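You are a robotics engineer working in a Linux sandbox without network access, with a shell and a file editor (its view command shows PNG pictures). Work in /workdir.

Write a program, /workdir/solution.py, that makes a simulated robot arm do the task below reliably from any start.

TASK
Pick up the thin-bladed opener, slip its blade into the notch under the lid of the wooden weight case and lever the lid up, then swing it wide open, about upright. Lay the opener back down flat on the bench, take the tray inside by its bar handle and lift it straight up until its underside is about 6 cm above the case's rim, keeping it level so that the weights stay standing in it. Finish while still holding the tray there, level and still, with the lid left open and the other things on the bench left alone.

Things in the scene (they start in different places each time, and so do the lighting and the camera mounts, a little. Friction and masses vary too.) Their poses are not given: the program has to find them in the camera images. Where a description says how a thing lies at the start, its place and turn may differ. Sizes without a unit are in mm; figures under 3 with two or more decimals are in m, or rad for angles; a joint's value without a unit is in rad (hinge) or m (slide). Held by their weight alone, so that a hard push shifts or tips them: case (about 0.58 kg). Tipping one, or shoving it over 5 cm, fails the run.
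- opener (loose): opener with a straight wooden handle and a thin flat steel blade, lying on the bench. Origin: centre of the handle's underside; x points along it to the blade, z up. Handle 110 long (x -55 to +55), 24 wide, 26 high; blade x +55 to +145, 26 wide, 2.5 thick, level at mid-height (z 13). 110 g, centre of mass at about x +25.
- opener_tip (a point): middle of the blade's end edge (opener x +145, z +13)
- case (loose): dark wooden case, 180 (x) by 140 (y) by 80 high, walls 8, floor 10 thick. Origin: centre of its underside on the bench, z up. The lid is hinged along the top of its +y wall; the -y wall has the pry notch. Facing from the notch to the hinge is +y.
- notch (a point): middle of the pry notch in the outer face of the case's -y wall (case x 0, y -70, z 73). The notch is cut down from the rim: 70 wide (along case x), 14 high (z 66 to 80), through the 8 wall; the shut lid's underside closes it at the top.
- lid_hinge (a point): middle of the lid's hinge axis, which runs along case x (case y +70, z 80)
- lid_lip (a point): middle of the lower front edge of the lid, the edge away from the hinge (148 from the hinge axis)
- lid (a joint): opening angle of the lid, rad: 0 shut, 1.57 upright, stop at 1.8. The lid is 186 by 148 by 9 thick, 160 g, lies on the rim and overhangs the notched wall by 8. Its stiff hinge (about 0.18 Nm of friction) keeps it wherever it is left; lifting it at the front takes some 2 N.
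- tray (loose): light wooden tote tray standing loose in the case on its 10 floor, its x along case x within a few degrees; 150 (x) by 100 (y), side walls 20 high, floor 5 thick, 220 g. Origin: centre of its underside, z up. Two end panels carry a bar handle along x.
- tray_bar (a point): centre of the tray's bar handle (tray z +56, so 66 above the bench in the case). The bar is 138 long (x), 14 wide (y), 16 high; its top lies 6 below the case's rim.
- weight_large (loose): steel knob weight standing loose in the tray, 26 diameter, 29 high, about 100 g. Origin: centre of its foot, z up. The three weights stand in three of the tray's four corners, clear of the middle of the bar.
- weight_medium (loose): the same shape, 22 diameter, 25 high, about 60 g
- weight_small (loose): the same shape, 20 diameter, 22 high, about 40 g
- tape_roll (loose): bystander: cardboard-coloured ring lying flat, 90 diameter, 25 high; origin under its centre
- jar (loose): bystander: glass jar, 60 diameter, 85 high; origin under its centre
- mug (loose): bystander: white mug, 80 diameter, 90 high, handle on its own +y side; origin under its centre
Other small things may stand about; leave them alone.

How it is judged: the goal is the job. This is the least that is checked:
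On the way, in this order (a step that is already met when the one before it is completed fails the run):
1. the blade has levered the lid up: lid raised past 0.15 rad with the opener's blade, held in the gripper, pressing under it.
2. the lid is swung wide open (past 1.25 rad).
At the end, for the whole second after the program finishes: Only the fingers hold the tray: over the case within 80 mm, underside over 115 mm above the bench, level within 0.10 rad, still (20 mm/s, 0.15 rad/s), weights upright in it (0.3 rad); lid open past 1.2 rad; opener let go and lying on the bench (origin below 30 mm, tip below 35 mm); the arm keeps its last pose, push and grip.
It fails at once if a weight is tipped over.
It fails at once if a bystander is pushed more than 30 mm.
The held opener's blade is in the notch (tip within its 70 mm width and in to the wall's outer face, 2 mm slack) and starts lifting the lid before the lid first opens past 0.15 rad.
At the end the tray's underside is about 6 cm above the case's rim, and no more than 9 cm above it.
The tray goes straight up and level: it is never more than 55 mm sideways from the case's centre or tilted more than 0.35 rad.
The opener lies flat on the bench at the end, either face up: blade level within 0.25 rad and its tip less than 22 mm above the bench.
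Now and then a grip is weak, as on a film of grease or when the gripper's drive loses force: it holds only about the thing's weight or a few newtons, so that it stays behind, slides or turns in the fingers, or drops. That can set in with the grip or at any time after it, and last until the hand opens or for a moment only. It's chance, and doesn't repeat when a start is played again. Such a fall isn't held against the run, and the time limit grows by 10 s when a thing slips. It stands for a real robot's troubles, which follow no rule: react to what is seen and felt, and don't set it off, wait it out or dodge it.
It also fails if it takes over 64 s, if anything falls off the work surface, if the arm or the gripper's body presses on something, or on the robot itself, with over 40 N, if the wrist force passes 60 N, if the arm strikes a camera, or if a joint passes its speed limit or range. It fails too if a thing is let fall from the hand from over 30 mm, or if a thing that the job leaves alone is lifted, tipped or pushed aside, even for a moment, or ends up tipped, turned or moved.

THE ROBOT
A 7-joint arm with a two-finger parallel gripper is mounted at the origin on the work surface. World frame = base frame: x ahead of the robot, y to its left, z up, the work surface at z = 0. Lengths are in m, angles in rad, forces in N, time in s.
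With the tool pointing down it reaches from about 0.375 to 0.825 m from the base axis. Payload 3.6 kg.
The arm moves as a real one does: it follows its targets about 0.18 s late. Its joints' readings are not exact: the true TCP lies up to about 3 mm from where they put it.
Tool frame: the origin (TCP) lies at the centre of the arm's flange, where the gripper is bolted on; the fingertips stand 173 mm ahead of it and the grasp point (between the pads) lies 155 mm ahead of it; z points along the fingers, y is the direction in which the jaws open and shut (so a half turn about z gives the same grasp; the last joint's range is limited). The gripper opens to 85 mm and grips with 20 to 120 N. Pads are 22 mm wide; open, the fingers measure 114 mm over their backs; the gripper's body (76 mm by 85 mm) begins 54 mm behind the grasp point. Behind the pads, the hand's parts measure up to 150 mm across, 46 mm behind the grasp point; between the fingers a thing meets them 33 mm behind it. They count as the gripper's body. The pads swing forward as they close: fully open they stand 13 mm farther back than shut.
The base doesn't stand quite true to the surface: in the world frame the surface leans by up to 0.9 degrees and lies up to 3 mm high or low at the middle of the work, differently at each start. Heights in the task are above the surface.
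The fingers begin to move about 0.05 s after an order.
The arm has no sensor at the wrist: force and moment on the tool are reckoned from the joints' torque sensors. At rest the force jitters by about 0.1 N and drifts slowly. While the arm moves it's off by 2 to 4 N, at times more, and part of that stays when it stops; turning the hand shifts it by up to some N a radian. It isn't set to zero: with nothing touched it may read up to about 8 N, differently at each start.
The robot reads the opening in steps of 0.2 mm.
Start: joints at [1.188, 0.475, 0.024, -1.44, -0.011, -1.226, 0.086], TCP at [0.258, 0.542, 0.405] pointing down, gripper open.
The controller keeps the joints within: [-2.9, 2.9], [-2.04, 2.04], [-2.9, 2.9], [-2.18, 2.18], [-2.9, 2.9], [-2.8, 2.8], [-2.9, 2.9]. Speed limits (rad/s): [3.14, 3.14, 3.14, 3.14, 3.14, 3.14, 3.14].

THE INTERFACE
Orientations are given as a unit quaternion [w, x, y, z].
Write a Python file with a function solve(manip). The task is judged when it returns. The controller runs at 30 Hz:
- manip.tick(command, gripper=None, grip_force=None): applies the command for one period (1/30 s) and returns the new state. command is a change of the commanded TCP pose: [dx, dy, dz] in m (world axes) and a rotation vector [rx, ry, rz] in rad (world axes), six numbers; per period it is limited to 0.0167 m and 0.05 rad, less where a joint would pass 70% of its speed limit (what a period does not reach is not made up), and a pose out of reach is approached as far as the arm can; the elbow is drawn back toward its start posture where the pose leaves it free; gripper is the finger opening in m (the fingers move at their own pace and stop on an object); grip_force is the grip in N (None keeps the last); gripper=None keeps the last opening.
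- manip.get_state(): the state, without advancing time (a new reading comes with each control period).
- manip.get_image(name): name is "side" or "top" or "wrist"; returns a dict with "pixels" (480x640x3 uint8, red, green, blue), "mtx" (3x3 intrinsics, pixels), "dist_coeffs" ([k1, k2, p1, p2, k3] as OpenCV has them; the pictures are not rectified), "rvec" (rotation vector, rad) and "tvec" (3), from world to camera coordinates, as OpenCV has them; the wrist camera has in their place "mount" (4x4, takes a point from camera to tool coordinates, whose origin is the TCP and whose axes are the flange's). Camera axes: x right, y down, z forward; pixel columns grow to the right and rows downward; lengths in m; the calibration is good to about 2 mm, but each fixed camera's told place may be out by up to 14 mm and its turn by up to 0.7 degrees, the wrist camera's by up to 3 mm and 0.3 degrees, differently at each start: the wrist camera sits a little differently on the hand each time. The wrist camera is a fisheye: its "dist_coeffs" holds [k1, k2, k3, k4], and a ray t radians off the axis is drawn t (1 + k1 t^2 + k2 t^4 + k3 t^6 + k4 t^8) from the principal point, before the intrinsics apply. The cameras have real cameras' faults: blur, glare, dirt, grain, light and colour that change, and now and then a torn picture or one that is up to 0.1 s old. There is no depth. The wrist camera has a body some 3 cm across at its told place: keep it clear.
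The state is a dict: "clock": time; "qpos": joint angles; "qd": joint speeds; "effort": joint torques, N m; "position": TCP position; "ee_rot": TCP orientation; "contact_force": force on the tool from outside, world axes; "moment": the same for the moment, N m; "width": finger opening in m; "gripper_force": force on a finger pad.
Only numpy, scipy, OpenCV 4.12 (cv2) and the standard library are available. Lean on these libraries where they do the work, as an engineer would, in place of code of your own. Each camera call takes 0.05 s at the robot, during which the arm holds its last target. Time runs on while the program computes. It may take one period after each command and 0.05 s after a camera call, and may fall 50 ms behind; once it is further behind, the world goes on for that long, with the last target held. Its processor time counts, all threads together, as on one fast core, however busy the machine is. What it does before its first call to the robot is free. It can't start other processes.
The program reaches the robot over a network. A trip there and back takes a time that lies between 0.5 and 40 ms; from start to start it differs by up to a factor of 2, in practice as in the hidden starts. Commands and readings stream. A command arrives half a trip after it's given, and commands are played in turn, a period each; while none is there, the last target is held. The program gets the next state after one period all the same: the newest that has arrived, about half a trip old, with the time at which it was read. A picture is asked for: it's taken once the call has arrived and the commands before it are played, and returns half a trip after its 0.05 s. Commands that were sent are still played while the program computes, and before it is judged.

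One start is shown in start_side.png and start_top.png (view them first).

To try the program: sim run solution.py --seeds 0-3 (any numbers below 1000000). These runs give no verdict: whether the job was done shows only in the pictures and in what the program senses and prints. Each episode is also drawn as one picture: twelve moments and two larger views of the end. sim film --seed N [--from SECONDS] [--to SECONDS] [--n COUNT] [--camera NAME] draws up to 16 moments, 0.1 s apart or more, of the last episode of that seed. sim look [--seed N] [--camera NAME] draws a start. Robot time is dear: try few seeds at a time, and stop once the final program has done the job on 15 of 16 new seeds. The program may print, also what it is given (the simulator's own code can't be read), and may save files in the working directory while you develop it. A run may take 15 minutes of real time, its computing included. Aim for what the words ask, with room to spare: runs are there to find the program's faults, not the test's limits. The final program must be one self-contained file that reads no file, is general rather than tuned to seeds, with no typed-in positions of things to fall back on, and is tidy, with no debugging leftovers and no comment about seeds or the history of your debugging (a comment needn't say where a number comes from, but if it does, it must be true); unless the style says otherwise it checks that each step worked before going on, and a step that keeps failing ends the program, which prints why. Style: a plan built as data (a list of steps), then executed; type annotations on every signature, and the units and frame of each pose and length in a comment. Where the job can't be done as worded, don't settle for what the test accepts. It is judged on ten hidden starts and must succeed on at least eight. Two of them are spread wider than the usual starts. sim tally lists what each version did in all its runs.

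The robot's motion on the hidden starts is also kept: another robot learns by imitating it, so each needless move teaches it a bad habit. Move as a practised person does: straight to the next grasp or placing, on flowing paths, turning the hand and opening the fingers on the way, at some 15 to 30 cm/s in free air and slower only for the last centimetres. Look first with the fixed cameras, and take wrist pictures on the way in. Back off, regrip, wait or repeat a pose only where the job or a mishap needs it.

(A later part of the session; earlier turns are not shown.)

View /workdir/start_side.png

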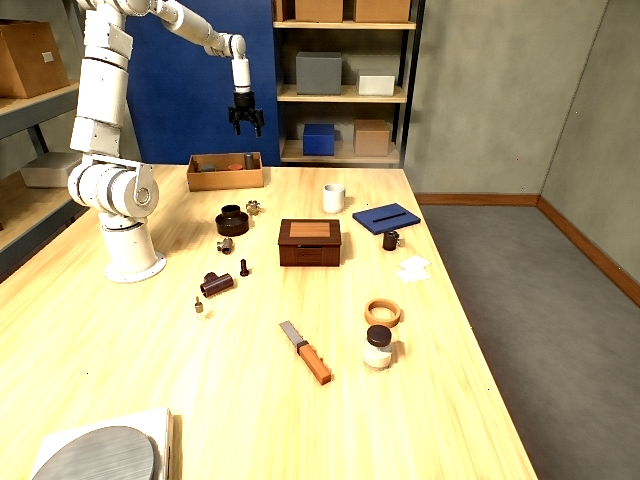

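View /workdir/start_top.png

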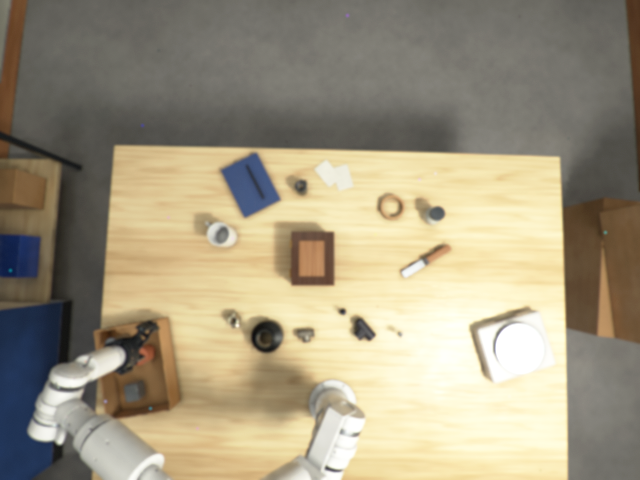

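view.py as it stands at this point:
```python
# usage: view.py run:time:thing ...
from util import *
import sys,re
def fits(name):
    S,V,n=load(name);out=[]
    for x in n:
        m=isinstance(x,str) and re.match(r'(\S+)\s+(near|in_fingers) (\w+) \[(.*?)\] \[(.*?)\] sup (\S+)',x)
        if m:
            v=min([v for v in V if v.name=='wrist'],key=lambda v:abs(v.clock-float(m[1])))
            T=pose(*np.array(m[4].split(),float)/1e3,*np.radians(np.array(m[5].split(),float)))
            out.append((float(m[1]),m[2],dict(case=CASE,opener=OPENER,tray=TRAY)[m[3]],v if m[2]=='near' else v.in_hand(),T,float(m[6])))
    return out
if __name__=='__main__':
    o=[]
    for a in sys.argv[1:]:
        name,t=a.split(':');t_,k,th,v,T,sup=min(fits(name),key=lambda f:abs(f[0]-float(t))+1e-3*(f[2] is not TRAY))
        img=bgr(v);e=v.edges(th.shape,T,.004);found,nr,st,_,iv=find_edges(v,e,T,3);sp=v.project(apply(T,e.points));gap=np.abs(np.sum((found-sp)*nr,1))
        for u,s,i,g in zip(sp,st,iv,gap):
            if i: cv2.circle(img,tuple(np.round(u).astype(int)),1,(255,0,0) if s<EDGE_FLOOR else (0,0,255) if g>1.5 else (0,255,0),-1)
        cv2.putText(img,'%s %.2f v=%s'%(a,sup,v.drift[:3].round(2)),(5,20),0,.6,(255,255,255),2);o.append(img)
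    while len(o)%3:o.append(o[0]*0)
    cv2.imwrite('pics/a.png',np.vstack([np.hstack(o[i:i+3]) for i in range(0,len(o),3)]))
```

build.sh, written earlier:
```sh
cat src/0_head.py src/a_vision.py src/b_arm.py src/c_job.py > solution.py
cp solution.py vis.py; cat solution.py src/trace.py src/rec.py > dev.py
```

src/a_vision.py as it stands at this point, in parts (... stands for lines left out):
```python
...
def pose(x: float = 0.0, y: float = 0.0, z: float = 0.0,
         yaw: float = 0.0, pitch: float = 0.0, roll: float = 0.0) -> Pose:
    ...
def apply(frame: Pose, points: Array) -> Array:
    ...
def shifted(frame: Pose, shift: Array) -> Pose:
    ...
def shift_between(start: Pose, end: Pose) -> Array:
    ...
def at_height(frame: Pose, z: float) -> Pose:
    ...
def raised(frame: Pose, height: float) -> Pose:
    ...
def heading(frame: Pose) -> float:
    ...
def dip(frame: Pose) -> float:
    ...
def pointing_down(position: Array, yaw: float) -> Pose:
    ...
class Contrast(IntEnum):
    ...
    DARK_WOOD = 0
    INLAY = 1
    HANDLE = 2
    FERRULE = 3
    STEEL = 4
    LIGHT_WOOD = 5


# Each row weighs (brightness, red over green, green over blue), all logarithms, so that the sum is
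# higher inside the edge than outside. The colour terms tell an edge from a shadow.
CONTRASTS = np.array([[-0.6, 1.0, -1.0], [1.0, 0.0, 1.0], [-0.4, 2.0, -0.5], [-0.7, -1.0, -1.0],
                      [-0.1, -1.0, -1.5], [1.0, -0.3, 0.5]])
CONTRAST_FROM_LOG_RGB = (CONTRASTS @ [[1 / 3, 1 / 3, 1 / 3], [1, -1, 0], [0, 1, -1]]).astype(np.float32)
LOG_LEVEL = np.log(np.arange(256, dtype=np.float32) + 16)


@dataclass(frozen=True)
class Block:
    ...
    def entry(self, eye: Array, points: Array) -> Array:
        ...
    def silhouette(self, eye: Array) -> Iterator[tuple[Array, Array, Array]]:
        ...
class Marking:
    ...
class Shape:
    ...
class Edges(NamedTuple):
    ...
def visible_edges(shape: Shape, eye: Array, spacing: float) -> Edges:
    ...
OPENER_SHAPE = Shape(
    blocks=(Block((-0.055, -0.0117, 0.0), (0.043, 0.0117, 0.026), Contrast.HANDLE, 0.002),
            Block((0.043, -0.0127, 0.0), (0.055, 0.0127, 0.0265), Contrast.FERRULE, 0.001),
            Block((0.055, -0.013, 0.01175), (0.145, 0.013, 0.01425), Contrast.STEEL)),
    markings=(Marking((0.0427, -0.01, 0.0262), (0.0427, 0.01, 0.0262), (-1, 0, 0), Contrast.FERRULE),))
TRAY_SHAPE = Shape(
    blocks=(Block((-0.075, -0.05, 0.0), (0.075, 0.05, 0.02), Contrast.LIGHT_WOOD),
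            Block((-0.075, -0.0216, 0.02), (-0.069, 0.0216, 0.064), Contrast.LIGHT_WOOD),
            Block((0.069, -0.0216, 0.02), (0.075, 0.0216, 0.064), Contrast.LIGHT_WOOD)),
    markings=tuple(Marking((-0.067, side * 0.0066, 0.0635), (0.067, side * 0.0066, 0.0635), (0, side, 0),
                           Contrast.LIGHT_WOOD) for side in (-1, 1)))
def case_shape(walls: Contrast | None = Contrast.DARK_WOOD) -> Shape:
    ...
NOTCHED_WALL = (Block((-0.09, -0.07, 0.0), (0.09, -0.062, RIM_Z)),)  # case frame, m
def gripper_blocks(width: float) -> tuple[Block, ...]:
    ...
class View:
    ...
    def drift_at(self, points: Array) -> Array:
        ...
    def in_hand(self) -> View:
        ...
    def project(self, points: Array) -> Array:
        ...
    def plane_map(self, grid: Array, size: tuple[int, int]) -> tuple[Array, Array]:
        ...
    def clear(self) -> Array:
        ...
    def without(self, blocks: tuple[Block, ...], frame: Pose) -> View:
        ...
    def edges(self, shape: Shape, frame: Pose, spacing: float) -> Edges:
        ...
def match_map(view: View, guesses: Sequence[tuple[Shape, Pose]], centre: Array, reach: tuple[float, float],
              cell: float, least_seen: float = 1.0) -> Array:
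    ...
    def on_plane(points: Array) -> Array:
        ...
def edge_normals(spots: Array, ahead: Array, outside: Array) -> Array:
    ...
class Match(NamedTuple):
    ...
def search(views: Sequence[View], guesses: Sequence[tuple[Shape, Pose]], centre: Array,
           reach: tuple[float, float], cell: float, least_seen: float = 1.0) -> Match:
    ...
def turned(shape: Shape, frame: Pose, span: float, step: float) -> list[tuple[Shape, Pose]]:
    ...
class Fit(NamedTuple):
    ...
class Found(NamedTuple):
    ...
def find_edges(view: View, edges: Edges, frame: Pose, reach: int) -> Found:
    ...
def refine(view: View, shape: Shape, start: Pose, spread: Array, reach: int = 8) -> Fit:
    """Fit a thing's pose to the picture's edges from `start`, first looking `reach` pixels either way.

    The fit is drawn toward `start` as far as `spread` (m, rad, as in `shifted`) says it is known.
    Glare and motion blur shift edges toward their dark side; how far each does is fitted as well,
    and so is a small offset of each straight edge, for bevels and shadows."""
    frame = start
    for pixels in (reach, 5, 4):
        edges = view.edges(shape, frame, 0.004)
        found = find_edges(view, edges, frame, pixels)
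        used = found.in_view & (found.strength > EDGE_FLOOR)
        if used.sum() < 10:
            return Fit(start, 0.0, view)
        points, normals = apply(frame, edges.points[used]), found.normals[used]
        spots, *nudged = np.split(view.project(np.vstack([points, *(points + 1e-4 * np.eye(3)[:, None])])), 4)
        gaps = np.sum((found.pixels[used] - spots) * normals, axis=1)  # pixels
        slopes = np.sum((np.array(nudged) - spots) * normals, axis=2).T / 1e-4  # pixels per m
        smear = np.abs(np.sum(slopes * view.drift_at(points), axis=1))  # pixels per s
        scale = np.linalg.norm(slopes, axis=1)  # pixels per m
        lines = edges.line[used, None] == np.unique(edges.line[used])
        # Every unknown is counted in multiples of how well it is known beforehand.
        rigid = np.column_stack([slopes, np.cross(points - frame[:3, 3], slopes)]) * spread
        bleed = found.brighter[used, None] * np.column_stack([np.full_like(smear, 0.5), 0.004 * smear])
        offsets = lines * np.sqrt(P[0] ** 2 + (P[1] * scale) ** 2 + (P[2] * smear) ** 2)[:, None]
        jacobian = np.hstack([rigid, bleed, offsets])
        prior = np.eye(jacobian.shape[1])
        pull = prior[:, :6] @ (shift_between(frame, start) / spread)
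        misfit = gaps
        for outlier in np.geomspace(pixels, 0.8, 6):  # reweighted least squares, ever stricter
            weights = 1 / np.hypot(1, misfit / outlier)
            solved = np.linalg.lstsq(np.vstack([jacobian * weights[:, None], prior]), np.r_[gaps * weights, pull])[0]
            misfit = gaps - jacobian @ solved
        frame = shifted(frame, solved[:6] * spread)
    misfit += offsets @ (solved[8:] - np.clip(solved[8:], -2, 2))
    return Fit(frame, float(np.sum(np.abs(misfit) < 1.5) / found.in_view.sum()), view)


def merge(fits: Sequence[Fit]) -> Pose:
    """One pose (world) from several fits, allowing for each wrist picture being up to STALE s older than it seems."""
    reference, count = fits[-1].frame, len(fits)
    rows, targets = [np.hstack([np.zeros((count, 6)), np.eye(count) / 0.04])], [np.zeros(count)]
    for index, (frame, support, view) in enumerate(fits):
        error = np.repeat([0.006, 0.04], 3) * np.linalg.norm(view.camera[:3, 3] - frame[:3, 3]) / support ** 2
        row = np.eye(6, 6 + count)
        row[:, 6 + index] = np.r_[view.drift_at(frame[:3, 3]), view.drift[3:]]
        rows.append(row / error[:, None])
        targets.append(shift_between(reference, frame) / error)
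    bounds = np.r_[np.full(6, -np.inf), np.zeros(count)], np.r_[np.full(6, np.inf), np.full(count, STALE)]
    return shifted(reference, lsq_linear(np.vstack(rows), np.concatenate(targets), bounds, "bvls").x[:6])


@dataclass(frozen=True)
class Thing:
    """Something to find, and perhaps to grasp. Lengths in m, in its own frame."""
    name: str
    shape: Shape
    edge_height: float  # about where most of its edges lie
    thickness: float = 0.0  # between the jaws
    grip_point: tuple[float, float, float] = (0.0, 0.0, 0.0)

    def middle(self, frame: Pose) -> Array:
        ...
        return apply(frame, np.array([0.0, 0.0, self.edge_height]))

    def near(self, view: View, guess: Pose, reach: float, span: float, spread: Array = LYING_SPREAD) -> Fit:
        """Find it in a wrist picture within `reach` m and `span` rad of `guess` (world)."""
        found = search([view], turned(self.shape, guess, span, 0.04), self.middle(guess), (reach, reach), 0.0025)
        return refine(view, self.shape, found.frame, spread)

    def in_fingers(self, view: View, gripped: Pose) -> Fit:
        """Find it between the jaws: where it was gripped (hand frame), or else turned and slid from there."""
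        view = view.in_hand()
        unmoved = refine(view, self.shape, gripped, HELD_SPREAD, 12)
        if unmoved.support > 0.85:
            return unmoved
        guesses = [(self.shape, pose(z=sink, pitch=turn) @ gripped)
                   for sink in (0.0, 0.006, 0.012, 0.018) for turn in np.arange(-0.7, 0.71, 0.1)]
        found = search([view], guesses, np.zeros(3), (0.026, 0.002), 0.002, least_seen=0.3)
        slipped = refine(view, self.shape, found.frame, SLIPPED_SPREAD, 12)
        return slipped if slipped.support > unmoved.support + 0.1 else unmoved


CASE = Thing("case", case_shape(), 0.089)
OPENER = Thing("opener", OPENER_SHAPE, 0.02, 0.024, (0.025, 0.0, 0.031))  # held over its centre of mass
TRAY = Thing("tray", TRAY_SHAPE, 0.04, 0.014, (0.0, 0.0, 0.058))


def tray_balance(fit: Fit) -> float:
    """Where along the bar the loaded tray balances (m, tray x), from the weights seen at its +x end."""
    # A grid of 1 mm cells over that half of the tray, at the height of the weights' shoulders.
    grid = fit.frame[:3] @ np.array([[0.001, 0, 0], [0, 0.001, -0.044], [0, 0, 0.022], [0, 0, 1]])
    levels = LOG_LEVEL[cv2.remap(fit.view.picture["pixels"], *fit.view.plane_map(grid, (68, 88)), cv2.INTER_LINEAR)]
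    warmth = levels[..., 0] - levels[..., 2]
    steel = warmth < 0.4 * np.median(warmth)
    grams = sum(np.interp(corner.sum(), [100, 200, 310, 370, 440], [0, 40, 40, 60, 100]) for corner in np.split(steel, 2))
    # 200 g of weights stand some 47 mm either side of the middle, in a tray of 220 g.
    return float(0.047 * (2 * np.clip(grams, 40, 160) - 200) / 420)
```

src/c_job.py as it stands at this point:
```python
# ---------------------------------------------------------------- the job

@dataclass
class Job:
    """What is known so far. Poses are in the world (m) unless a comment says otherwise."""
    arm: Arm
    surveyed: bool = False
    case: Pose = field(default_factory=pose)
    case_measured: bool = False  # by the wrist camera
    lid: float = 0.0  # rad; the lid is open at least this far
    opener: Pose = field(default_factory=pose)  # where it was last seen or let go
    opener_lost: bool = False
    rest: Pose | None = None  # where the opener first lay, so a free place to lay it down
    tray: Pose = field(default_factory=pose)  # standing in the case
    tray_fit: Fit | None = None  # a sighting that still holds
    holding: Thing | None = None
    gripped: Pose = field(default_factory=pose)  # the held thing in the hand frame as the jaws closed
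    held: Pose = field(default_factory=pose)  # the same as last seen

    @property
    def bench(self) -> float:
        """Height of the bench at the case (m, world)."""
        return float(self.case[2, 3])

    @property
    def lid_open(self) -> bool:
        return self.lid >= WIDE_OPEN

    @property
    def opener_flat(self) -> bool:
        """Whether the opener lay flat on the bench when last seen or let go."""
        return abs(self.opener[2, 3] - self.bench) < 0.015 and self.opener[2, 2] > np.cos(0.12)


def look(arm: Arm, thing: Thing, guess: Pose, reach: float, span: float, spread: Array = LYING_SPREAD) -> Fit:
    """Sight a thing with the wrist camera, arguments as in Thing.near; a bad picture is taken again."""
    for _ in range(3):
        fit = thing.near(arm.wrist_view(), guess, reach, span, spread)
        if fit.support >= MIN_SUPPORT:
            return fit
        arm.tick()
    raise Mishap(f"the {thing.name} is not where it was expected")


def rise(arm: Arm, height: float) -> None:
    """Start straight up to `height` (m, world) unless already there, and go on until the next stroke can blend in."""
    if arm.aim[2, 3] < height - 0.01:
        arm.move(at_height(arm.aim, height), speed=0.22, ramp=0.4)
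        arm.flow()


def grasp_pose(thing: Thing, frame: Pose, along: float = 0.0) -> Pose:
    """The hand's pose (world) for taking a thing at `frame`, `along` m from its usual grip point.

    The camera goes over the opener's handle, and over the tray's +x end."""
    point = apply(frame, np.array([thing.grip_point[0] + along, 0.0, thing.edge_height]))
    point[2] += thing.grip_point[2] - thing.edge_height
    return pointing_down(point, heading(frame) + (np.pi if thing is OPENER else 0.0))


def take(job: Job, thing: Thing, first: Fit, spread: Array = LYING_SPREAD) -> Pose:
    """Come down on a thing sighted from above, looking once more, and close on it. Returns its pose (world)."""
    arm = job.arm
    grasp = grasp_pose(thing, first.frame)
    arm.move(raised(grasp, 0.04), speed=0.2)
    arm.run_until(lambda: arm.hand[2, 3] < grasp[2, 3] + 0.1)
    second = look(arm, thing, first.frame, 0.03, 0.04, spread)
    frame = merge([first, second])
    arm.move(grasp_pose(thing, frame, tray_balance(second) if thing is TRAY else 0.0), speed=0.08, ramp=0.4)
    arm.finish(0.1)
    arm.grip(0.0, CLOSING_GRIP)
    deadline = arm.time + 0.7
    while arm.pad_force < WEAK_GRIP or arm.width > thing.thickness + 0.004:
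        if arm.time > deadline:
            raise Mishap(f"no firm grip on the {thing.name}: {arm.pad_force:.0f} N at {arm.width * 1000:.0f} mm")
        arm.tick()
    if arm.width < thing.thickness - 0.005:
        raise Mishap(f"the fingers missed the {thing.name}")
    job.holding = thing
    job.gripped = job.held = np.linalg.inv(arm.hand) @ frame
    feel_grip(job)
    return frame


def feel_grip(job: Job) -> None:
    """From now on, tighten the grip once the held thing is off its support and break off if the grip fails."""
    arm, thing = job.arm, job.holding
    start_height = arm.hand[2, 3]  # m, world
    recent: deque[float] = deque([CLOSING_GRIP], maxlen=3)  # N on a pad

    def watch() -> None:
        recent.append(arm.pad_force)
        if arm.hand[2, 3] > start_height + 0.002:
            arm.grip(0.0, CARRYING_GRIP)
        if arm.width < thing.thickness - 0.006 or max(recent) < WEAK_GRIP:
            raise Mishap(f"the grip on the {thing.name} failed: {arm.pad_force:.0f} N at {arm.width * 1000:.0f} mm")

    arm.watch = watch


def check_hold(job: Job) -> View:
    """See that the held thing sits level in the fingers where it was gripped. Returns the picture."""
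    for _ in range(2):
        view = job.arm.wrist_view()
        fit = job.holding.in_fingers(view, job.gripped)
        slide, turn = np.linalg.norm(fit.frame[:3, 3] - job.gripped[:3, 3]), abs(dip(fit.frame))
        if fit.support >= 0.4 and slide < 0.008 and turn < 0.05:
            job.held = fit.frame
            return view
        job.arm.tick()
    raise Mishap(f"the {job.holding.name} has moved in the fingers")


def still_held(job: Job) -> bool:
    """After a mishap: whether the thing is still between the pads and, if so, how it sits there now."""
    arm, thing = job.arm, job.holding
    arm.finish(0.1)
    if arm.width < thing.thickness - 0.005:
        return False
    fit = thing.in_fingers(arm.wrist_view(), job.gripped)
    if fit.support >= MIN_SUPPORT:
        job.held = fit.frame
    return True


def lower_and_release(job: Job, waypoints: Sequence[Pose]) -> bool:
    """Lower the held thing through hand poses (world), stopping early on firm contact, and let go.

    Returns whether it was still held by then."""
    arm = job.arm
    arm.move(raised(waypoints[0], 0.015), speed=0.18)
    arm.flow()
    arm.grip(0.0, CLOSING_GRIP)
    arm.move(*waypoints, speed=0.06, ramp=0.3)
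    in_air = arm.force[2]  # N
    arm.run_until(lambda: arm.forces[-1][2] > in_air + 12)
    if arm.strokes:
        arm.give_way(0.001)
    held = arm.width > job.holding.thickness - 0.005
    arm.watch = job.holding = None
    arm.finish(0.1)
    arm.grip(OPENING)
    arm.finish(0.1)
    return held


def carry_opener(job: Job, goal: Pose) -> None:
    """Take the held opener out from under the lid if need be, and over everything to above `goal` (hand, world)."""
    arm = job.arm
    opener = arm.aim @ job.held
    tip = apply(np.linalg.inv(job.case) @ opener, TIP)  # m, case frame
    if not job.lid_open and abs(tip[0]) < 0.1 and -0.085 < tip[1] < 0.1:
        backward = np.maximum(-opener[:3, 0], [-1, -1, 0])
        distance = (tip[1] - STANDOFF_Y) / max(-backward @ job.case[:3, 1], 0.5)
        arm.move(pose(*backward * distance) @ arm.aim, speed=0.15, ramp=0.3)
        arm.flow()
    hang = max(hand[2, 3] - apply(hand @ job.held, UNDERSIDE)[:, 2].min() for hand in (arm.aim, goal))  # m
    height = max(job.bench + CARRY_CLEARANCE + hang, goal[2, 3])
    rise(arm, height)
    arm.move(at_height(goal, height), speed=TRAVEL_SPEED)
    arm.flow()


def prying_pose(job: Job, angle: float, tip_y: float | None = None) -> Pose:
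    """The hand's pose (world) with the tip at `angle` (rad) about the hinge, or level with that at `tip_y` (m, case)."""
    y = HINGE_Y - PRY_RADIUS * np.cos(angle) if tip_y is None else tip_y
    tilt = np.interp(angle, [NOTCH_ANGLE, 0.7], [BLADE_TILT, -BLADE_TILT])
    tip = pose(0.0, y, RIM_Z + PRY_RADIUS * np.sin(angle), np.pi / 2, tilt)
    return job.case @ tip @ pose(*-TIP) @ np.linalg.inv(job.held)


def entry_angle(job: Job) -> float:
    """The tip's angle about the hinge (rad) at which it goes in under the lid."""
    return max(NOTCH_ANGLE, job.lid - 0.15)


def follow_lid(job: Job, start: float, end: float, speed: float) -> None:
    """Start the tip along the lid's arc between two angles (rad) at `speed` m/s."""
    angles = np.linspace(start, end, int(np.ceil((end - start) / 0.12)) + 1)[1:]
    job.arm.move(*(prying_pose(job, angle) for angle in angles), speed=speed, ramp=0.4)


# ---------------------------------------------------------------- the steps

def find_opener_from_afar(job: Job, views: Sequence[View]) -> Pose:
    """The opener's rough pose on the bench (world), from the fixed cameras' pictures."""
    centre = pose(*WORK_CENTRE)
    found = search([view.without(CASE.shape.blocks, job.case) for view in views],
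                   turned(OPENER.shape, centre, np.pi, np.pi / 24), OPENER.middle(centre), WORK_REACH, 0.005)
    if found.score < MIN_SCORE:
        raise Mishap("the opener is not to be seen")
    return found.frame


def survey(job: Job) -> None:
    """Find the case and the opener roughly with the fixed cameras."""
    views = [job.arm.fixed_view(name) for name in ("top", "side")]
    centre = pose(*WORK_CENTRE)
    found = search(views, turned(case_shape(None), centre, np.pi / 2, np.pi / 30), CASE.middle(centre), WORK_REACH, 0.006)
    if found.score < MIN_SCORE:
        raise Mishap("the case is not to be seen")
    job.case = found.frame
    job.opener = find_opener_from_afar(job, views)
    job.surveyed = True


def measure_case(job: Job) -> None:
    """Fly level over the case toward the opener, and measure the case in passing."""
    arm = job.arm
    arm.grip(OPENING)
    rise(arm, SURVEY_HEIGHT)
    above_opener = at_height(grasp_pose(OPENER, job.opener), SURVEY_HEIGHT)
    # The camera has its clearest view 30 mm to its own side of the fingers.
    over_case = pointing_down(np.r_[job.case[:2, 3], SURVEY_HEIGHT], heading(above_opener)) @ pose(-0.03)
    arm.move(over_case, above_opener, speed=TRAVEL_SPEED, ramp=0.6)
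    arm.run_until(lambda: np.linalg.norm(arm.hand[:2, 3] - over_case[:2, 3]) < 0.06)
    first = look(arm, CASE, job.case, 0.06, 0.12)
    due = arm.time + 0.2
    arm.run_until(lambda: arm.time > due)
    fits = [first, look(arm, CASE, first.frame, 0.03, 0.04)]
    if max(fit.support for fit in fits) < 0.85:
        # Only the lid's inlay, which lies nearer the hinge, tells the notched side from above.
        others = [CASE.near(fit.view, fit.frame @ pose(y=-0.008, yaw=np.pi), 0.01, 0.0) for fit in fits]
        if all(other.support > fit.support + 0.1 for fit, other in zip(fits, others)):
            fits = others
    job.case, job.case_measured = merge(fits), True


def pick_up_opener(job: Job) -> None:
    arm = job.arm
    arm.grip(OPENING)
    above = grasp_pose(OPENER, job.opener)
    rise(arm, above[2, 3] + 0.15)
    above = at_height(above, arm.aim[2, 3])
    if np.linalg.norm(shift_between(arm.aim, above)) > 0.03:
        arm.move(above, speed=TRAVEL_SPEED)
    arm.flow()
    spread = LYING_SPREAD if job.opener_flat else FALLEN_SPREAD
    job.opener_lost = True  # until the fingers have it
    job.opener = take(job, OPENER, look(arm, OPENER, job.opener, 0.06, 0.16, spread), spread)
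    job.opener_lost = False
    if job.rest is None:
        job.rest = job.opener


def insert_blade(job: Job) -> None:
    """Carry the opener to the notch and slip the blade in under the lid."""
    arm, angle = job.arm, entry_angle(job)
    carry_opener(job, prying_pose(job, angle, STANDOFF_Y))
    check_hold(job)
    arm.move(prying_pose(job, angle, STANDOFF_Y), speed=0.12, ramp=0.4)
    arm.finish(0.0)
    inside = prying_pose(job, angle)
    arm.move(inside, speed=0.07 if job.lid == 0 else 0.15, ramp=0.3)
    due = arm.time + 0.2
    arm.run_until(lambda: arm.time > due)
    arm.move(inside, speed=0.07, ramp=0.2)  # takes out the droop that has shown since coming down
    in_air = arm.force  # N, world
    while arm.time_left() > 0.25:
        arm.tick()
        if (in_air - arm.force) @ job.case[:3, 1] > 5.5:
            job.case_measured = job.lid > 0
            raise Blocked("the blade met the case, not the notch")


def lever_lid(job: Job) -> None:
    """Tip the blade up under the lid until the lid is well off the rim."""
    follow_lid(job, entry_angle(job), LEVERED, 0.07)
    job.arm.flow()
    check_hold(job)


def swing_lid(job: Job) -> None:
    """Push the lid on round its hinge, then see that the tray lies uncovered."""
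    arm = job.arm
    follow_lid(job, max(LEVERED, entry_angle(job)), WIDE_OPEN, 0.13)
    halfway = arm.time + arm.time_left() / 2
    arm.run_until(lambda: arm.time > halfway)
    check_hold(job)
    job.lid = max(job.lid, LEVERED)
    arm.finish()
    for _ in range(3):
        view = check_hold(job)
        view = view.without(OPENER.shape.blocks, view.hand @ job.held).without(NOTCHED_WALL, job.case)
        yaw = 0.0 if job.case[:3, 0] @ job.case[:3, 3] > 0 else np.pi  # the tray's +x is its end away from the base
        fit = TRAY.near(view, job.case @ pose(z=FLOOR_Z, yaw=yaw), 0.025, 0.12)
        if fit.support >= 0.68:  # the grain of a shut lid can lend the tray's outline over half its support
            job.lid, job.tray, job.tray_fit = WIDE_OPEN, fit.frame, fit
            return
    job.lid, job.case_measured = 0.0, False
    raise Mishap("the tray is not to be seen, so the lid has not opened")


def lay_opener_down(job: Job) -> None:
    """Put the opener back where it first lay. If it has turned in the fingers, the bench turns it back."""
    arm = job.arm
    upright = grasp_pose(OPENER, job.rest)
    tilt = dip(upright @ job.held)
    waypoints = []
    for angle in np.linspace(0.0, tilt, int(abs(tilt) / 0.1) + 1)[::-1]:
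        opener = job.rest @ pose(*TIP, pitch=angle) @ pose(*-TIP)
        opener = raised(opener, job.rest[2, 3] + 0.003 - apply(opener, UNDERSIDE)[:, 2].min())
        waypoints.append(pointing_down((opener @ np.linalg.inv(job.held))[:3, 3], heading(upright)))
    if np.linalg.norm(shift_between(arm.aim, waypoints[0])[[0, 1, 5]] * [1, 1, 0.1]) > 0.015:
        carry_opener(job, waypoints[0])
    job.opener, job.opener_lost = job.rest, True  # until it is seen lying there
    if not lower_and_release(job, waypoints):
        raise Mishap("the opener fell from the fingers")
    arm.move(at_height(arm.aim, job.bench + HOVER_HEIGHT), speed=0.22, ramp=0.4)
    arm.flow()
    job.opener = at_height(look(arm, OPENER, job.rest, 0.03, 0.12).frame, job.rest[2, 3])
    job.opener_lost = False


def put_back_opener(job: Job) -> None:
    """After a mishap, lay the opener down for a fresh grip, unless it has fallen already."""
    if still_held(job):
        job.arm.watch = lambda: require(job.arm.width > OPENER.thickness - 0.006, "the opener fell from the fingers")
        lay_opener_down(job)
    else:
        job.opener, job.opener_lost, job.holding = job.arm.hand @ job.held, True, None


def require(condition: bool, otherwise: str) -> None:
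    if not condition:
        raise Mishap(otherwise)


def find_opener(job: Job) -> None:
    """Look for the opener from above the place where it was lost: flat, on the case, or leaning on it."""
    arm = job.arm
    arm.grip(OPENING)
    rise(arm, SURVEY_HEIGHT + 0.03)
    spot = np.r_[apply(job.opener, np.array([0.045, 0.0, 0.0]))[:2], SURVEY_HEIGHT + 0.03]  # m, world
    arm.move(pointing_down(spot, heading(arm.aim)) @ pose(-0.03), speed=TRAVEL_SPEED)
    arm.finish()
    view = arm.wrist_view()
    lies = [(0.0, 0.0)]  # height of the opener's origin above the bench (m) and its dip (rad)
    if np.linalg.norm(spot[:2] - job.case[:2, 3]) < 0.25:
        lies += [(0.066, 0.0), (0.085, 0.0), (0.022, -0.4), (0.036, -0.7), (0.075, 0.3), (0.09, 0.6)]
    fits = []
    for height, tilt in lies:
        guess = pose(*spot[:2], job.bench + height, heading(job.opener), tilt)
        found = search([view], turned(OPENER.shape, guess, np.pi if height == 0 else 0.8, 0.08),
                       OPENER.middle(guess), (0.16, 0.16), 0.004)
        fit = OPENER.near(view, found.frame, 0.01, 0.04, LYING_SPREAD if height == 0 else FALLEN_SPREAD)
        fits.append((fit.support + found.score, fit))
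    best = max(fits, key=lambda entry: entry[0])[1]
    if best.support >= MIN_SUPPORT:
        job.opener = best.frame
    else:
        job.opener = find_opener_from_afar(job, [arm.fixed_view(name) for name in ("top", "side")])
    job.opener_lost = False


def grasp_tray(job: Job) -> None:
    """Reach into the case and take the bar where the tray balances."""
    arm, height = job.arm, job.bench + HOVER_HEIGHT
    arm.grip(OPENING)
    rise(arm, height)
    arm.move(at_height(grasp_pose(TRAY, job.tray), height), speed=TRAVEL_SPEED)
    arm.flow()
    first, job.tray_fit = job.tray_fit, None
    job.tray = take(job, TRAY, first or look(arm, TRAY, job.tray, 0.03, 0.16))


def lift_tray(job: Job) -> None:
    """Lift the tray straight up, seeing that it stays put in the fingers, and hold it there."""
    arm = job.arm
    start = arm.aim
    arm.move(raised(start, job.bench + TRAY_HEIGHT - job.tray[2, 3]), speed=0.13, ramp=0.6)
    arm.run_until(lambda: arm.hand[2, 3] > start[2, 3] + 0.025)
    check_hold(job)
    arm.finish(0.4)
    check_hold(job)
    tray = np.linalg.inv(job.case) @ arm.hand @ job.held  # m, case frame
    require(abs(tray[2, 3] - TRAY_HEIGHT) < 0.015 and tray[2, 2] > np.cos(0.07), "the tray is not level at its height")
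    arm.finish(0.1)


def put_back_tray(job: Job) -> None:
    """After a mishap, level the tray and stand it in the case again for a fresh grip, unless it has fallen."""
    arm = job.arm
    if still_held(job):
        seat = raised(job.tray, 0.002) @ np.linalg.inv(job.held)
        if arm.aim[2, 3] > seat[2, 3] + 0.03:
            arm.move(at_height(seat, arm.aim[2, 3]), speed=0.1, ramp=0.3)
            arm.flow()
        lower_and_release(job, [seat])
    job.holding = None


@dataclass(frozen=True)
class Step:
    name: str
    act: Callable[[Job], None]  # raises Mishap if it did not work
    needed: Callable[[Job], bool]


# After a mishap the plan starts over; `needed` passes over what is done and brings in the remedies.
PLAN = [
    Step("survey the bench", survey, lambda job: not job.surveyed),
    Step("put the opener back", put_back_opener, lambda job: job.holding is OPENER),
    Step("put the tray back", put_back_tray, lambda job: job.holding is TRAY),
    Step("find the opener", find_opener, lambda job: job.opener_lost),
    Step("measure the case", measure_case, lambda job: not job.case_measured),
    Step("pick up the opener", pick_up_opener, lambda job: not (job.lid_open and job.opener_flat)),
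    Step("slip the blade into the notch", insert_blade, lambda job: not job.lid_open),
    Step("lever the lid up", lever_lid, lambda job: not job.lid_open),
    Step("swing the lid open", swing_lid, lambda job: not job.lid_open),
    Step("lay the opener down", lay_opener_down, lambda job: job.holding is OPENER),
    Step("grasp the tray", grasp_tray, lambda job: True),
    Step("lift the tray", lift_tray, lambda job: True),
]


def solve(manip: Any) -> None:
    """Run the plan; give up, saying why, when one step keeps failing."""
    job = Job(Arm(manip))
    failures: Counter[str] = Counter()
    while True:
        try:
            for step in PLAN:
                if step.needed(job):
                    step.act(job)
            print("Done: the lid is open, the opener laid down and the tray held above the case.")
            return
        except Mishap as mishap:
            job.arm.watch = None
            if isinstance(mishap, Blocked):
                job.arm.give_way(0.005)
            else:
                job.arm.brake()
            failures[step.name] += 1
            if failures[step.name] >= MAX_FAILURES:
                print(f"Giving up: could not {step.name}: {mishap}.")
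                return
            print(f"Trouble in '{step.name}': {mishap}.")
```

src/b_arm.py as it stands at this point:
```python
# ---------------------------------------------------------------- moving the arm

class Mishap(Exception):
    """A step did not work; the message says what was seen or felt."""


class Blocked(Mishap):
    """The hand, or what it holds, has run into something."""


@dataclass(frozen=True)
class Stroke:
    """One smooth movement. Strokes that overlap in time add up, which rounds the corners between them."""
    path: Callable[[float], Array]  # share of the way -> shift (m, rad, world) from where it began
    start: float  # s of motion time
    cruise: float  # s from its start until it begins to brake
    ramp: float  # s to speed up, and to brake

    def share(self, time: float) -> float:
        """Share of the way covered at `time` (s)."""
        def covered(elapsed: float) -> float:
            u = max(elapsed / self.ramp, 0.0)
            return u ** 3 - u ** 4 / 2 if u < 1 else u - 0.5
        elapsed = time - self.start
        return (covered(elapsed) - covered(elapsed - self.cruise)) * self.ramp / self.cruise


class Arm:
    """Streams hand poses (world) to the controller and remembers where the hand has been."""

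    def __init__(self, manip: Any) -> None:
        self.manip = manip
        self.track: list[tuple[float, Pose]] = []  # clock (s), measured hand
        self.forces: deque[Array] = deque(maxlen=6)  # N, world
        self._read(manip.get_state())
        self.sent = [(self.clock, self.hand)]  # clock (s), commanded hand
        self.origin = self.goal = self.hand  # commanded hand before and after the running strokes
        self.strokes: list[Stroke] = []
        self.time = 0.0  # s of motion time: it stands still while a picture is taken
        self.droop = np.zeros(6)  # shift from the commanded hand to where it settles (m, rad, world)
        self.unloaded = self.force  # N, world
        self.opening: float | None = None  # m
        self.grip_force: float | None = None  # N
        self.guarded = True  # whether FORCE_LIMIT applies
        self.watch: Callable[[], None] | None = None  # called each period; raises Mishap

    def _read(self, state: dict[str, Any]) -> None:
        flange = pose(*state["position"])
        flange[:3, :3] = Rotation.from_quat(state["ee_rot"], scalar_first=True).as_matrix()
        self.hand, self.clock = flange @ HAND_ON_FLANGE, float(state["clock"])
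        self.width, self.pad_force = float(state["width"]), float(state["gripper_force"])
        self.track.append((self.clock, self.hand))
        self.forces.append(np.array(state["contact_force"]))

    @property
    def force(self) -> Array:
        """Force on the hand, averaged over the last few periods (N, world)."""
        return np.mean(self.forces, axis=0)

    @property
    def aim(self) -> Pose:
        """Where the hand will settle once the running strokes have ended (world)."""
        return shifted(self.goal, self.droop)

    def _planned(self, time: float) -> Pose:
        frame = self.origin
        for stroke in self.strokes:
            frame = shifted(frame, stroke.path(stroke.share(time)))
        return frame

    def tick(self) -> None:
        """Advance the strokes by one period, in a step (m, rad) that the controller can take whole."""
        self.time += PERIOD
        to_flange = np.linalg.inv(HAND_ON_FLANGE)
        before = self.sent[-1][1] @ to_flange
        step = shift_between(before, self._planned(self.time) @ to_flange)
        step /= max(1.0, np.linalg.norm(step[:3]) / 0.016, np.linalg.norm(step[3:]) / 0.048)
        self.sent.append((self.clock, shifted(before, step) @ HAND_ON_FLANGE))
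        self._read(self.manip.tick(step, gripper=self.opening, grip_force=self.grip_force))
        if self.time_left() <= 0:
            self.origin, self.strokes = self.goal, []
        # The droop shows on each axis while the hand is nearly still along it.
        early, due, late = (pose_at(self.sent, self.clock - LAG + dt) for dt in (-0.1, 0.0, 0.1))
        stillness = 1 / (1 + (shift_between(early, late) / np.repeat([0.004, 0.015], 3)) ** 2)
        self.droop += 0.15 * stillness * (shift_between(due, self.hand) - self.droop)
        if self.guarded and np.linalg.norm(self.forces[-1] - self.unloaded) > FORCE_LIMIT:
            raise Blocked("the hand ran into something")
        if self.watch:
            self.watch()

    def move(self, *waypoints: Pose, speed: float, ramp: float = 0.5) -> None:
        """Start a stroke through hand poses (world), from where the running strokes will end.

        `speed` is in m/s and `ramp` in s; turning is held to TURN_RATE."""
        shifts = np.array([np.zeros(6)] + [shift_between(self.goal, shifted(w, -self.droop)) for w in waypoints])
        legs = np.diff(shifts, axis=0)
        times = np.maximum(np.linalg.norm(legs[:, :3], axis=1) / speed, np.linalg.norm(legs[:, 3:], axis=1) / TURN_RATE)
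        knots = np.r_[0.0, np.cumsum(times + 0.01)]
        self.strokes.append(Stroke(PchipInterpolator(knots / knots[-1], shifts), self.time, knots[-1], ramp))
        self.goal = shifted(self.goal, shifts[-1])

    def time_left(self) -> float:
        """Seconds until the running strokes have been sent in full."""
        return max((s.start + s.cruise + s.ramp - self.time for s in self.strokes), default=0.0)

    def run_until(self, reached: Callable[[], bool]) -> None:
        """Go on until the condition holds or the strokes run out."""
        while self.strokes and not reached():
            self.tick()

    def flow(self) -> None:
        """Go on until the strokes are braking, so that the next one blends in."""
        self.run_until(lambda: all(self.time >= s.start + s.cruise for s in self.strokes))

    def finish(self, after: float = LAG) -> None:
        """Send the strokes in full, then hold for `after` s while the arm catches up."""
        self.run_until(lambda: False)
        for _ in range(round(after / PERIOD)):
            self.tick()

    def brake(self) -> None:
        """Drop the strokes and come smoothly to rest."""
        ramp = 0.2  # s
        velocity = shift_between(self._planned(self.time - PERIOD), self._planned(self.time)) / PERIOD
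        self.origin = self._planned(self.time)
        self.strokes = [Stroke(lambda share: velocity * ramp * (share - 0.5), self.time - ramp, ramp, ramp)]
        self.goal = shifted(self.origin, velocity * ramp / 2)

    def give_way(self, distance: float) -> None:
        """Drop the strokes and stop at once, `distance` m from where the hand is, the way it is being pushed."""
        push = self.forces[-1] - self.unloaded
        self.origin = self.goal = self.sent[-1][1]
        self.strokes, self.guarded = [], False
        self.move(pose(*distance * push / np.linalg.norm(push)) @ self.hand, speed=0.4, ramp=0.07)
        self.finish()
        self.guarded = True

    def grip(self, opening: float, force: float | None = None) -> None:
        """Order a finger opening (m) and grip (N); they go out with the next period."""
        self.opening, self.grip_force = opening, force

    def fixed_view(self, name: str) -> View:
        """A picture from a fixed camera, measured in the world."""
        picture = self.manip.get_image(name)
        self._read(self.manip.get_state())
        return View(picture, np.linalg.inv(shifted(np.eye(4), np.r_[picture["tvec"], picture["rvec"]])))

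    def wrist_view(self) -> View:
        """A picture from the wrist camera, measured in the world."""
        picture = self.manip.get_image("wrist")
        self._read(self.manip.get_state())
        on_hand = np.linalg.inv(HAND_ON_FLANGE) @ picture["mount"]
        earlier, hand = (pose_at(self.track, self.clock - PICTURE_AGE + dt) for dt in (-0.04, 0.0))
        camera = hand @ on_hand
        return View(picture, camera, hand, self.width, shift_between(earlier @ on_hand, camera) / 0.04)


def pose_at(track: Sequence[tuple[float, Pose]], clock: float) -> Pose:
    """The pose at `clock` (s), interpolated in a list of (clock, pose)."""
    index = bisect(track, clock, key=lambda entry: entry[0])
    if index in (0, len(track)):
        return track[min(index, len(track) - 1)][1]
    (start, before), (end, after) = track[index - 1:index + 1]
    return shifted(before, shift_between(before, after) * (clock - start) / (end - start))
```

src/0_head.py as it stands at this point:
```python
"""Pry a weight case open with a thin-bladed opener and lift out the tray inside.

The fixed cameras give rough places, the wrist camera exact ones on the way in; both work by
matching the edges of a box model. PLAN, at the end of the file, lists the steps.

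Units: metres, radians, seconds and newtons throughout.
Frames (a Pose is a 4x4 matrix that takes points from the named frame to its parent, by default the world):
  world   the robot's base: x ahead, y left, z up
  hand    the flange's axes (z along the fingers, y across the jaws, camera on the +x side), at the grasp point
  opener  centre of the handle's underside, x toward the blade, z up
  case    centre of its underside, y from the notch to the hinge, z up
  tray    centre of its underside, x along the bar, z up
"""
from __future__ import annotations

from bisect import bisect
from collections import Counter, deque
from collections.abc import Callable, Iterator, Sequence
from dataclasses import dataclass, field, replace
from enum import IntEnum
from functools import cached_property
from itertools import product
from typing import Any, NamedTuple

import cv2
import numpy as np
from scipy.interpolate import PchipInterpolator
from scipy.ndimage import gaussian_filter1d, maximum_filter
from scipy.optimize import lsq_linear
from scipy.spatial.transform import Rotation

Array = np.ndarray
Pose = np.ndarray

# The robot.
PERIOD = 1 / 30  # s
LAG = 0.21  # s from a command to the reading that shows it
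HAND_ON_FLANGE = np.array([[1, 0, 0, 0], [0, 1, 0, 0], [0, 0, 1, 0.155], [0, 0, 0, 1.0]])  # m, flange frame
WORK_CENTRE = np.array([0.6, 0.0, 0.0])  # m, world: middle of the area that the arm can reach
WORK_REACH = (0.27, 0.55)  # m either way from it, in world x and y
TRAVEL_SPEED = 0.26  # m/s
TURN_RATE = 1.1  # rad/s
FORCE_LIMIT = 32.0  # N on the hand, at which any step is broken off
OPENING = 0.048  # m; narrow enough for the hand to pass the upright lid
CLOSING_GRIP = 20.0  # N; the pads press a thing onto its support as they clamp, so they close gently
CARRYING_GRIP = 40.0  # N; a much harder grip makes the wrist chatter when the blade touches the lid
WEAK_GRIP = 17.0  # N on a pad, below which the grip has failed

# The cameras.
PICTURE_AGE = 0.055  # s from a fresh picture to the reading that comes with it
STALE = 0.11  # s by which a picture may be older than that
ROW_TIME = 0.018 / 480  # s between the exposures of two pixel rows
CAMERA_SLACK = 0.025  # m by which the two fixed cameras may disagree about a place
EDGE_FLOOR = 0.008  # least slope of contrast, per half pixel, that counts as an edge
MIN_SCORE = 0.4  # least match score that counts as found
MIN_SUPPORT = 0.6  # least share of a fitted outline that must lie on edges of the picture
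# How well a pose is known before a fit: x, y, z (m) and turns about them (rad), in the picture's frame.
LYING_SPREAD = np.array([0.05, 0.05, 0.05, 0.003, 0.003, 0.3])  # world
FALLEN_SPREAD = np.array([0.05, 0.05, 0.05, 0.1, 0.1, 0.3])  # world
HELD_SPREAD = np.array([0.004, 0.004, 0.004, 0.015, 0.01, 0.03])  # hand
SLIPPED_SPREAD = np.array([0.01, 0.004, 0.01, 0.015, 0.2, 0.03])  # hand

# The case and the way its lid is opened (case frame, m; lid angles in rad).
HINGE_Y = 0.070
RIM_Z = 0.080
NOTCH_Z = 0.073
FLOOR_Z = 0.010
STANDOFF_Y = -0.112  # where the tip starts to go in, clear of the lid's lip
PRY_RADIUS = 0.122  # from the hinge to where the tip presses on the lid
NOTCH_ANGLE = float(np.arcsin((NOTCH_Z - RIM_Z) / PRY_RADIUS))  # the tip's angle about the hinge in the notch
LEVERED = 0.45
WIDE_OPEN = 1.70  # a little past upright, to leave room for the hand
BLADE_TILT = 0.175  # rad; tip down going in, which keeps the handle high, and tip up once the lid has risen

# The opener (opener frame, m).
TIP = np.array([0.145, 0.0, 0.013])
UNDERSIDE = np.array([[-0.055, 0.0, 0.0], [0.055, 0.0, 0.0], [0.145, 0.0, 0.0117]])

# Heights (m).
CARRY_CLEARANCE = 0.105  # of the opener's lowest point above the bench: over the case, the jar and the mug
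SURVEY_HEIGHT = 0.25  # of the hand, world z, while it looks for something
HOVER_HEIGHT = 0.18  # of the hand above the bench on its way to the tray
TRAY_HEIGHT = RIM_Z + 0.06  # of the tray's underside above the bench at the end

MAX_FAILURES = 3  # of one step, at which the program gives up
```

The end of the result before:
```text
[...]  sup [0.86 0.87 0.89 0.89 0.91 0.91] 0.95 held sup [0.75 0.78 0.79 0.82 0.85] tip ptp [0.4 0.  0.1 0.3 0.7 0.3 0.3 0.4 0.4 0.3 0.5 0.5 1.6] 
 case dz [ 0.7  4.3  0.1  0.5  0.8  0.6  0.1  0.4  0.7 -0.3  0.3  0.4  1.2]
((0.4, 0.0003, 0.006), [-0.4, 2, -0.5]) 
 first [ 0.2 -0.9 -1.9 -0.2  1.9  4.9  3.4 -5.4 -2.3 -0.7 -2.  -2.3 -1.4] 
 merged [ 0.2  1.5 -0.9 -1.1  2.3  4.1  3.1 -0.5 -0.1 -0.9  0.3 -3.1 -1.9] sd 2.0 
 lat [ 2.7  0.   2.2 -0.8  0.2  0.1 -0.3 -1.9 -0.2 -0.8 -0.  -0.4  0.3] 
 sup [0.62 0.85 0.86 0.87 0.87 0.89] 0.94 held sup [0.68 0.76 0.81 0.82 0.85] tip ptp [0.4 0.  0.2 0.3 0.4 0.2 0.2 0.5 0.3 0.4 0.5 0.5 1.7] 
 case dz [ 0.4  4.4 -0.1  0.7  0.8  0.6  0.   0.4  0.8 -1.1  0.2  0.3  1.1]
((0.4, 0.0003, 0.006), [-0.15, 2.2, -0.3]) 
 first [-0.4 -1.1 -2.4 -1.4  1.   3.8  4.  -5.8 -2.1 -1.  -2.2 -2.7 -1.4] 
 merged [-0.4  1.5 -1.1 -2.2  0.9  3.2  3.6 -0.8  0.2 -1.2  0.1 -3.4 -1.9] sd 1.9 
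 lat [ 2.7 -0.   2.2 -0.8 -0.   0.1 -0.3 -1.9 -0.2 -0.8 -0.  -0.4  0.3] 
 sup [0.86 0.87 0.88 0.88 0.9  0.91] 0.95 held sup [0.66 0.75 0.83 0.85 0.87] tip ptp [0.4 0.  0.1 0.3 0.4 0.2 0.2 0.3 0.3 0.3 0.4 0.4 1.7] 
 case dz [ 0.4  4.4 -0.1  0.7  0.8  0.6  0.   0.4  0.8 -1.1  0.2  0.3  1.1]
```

```bash
cd /workdir; python3 - <<'E'
def rep(a,b):
    global s
    assert a in s,a
    s=s.replace(a,b)
s=open('src/a_vision.py').read()
rep("np.sqrt(P[0] ** 2 + (P[1] * scale) ** 2 + (P[2] * smear) ** 2)","np.sqrt(0.3 ** 2 + (0.0002 * scale) ** 2 + (0.004 * smear) ** 2)")
rep("[-0.4, 2.0, -0.5]","[-0.15, 2.2, -0.3]")
rep("    grip_point: tuple[float, float, float] = (0.0, 0.0, 0.0)\n","    grip_point: tuple[float, float, float] = (0.0, 0.0, 0.0)\n    landmarks: tuple[tuple[float, float, float], ...] = ()  # on cross edges that show while it is held\n")
i=s.index("    def in_fingers");j=s.index("def tray_balance")
s=s[:i]+'''    def in_fingers(self, view: View, gripped: Pose) -> Fit:
        """Find it between the jaws: where it was gripped (hand frame), or else turned and slid from there."""
        view = view.in_hand()

        def has_moved(fit: Fit) -> bool:
            # Long edges alone can feign a turn; a real slip also shifts the cross edges in the picture.
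            before, now = (view.project(apply(frame, np.array(self.landmarks))) for frame in (gripped, fit.frame))
            return bool(np.abs(now - before)[:, 1].max() > 3.0)

        nearby = refine(view, self.shape, gripped, HELD_SPREAD, 12)
        if nearby.support > 0.85 and not has_moved(nearby):
            return nearby
        guesses = [(self.shape, pose(z=sink, pitch=turn) @ gripped)
                   for sink in (0.0, 0.006, 0.012, 0.018) for turn in np.arange(-0.7, 0.71, 0.1)]
        found = search([view], guesses, np.zeros(3), (0.026, 0.002), 0.002, least_seen=0.3)
        slipped = refine(view, self.shape, found.frame, SLIPPED_SPREAD, 12)
        margin = 0.0 if has_moved(nearby) else 0.1
        return slipped if has_moved(slipped) and slipped.support > nearby.support + margin else nearby


CASE = Thing("case", case_shape(), 0.089)
OPENER = Thing("opener", OPENER_SHAPE, 0.02, 0.024, (0.025, 0.0, 0.031),  # held over its centre of mass
               ((-0.054, 0.0, 0.025), (0.043, 0.0, 0.026)))
TRAY = Thing("tray", TRAY_SHAPE, 0.04, 0.014, (0.0, 0.0, 0.058), ((0.075, 0.0, 0.02),))


'''+s[j:]
open('src/a_vision.py','w').write(s)
s=open('src/c_job.py').read()
rep('''    job.holding = thing
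    job.gripped = job.held = np.linalg.inv(arm.hand) @ frame
    feel_grip(job)
    return frame
''','''    # The jaws have centred the thing on themselves; one more picture fixes its place between them.
    held = np.linalg.inv(arm.hand) @ frame
    held = shifted(held, np.array([0, -held[1, 3], 0, 0, 0, -np.arctan(held[1, 0] / held[0, 0])]))
    fit = refine(arm.wrist_view().in_hand(), thing.shape, held, HELD_SPREAD, 14)
    job.gripped = job.held = fit.frame if fit.support >= MIN_SUPPORT else held
    job.holding = thing
    feel_grip(job)
    return arm.hand @ job.held
''')
rep('''    first = look(arm, CASE, job.case, 0.06, 0.12)
    due = arm.time + 0.2
    arm.run_until(lambda: arm.time > due)
    fits = [first, look(arm, CASE, first.frame, 0.03, 0.04)]
''','''    fits = [look(arm, CASE, job.case, 0.06, 0.12)]
    while len(fits) < 2 or len(fits) == 2 and height_gap(fits) > 0.002:  # a third picture settles a disagreement
        arm.run_for(0.2)
        fits.append(look(arm, CASE, fits[0].frame, 0.03, 0.04))
    fits = min(combinations(fits, 2), key=height_gap)
''')
rep('''def rise(''','''def height_gap(fits: Sequence[Fit]) -> float:
    """By how much sightings differ in height (m)."""
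    return float(np.ptp([fit.frame[2, 3] for fit in fits]))


def rise(''')
rep('''    due = arm.time + 0.2
    arm.run_until(lambda: arm.time > due)
''','''    arm.run_for(0.2)
''')
rep('''    halfway = arm.time + arm.time_left() / 2
    arm.run_until(lambda: arm.time > halfway)
''','''    arm.run_for(arm.time_left() / 2)
''')
rep("        job.rest = job.opener\n","        job.rest = pose(*job.opener[:3, 3], heading(job.opener))\n")
open('src/c_job.py','w').write(s)
s=open('src/b_arm.py').read()
rep('''    def flow(''','''    def run_for(self, seconds: float) -> None:
        for _ in range(round(seconds / PERIOD)):
            self.tick()

    def flow(''')
rep('''        for _ in range(round(after / PERIOD)):
            self.tick()
''','''        self.run_for(after)
''')
open('src/b_arm.py','w').write(s)
s=open('src/0_head.py').read()
rep("import product","import combinations, product");open('src/0_head.py','w').write(s)
E
sh build.sh; cat > neg.py <<'E'
from view import *
import glob
for name in ['a_1','f_0']+['b_%d'%i for i in range(4,10)]:
    F=fits(name);S,V,N=load(name);case=[x for x in N if isinstance(x,dict)][1]['case']
    cv=[f for f in F if f[2] is CASE];tv=[f for f in F if f[2] is TRAY and f[1]=='near'][0]
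    held=[f for f in F if f[2] is OPENER and f[1]=='in_fingers' and f[0]<=tv[0]]
    v=tv[3].without(OPENER.shape.blocks,tv[3].hand@held[-1][4]).without(NOTCHED_WALL,case)
    ref=[x for x in held if x[5]>.99][-1]; g=refine(ref[3],OPENER.shape,ref[4],HELD_SPREAD).frame
    print(name,'tray %.2f'%TRAY.near(v,case@pose(z=.01),.025,.12).support,'neg',['%.2f'%TRAY.near(f[3].without(NOTCHED_WALL,case),case@pose(z=.01),.025,.12).support for f in cv],
     'flip',['%.2f/%.2f'%(CASE.near(f[3],f[4],.01,0).support,CASE.near(f[3],f[4]@pose(y=-.008,yaw=np.pi),.01,0).support) for f in cv],
     'no-op',['%.2f'%OPENER.near(cv[0][3],pose(*case[:2,3]+d,0,a),.06,.16).support for d,a in(([0,.2],3),([0,.17],2.2),([0,.09],3.1))],
     'held',['%.1f/%.2f'%(np.degrees(dip(r.frame)),r.support) for r in [OPENER.in_fingers(f[3],g) for f in held if f[0]>=ref[0]]])
print('coarse')
for f in sorted(glob.glob('data/start_*'))+['data/cal_2%d.pkl'%i for i in range(3)]+['data/t2_23.pkl']:
    d=pickle.load(open(f,'rb'));P=[d['top'],d['side']] if isinstance(d,dict) else [p[2] for p in d[1][:2]]
    vs=[View(p,np.linalg.inv(shifted(np.eye(4),np.r_[p['tvec'],p['rvec']]))) for p in P];c=pose(*WORK_CENTRE)
    m=search(vs,turned(case_shape(None),c,np.pi/2,np.pi/30),CASE.middle(c),WORK_REACH,.006);vs=[v.without(CASE.shape.blocks,m.frame) for v in vs]
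    g=turned(OPENER.shape,c,np.pi,np.pi/24);o=search(vs,g,OPENER.middle(c),WORK_REACH,.005)
    o2=search([v.without((Block((-.08,-.035,0),(.17,.035,.03)),),o.frame) for v in vs],g,OPENER.middle(c),WORK_REACH,.005)
    print(f[5:-4],'%.2f'%m.score,show(o.frame),'%.2f next %.2f'%(o.score,o2.score))
E
OPENBLAS_NUM_THREADS=1 python3 neg.py
```

```text
a_1 tray 0.96 neg ['0.30', '0.57'] flip ['0.98/0.94', '1.00/0.86'] no-op ['0.00', '0.10', '0.20'] held ['-0.7/1.00', '-0.7/1.00', '-0.5/1.00']
f_0 tray 0.97 neg ['0.35', '0.42'] flip ['0.97/0.56', '1.00/0.76'] no-op ['0.11', '0.30', '0.50'] held ['0.0/1.00', '-0.0/1.00', '0.2/0.98']
b_4 tray 0.98 neg ['0.35', '0.37'] flip ['0.96/0.94', '1.00/0.42'] no-op ['0.22', '0.10', '0.56'] held ['-0.6/1.00']
b_5 tray 0.96 neg ['0.44', '0.77'] flip ['0.98/0.94', '0.98/0.84'] no-op ['0.17', '0.17', '0.48'] held ['0.0/1.00', '-0.1/0.98', '-0.1/0.98', '0.1/0.98']
b_6 tray 0.98 neg ['0.43', '0.50'] flip ['0.95/0.95', '1.00/0.42'] no-op ['0.00', '0.15', '0.61'] held ['-0.8/1.00', '-0.0/0.89', '-0.1/0.79', '-0.3/0.79', '-0.5/0.79']
b_7 tray 0.98 neg ['0.47', '0.48'] flip ['1.00/0.85', '0.93/0.49'] no-op ['0.09', '0.00', '0.52'] held ['-1.0/1.00', '-1.1/1.00', '-1.0/0.95', '-0.9/0.88']
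b_8 tray 0.97 neg ['0.45', '0.56'] flip ['0.99/0.95', '1.00/0.44'] no-op ['0.08', '0.07', '0.48'] held ['-1.1/1.00', '-0.8/0.97']
b_9 tray 0.93 neg ['0.56', '0.74'] flip ['0.94/0.93', '1.00/0.65'] no-op ['0.00', '0.27', '0.66'] held ['-0.7/0.98', '-0.4/0.98']
coarse
start_0 0.69 [ 475. -295.    0.] [150.   0.   0.] 0.74 next 0.36
start_1 0.71 [ 550. -150.    0.] [-180.    0.    0.] 0.70 next 0.36
start_10 0.76 [ 530. -310.    0.] [157.5   0.    0. ] 0.72 next 0.42
start_11 0.74 [ 430. -400.    0.] [135.   0.   0.] 0.59 next 0.37
start_2 0.73 [ 540. -270.    0.] [142.5   0.    0. ] 0.71 next 0.39
start_3 0.73 [ 605. -310.    0.] [-180.    0.    0.] 0.72 next 0.42
start_4 0.77 [ 475. -340.    0.] [142.5   0.    0. ] 0.64 next 0.38
start_5 0.63 [ 545. -245.    0.] [-180.    0.    0.] 0.67 next 0.43
start_6 0.72 [ 535. -205.    0.] [-165.    0.    0.] 0.67 next 0.36
start_7 0.72 [ 485. -205.    0.] [127.5   0.    0. ] 0.60 next 0.38
start_8 0.78 [ 570. -380.    0.] [127.5   0.    0. ] 0.72 next 0.37
start_9 0.75 [ 590. -310.    0.] [-180.    0.    0.] 0.65 next 0.39
cal_20 0.74 [ 570. -380.    0.] [157.5   0.    0. ] 0.73 next 0.36
cal_21 0.76 [ 615. -205.    0.] [157.5   0.    0. ] 0.72 next 0.36
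cal_22 0.73 [ 500. -245.    0.] [-172.5    0.     0. ] 0.78 next 0.39
t2_23 0.80 [ 605. -270.    0.] [-172.5    0.     0. ] 0.74 next 0.41
```

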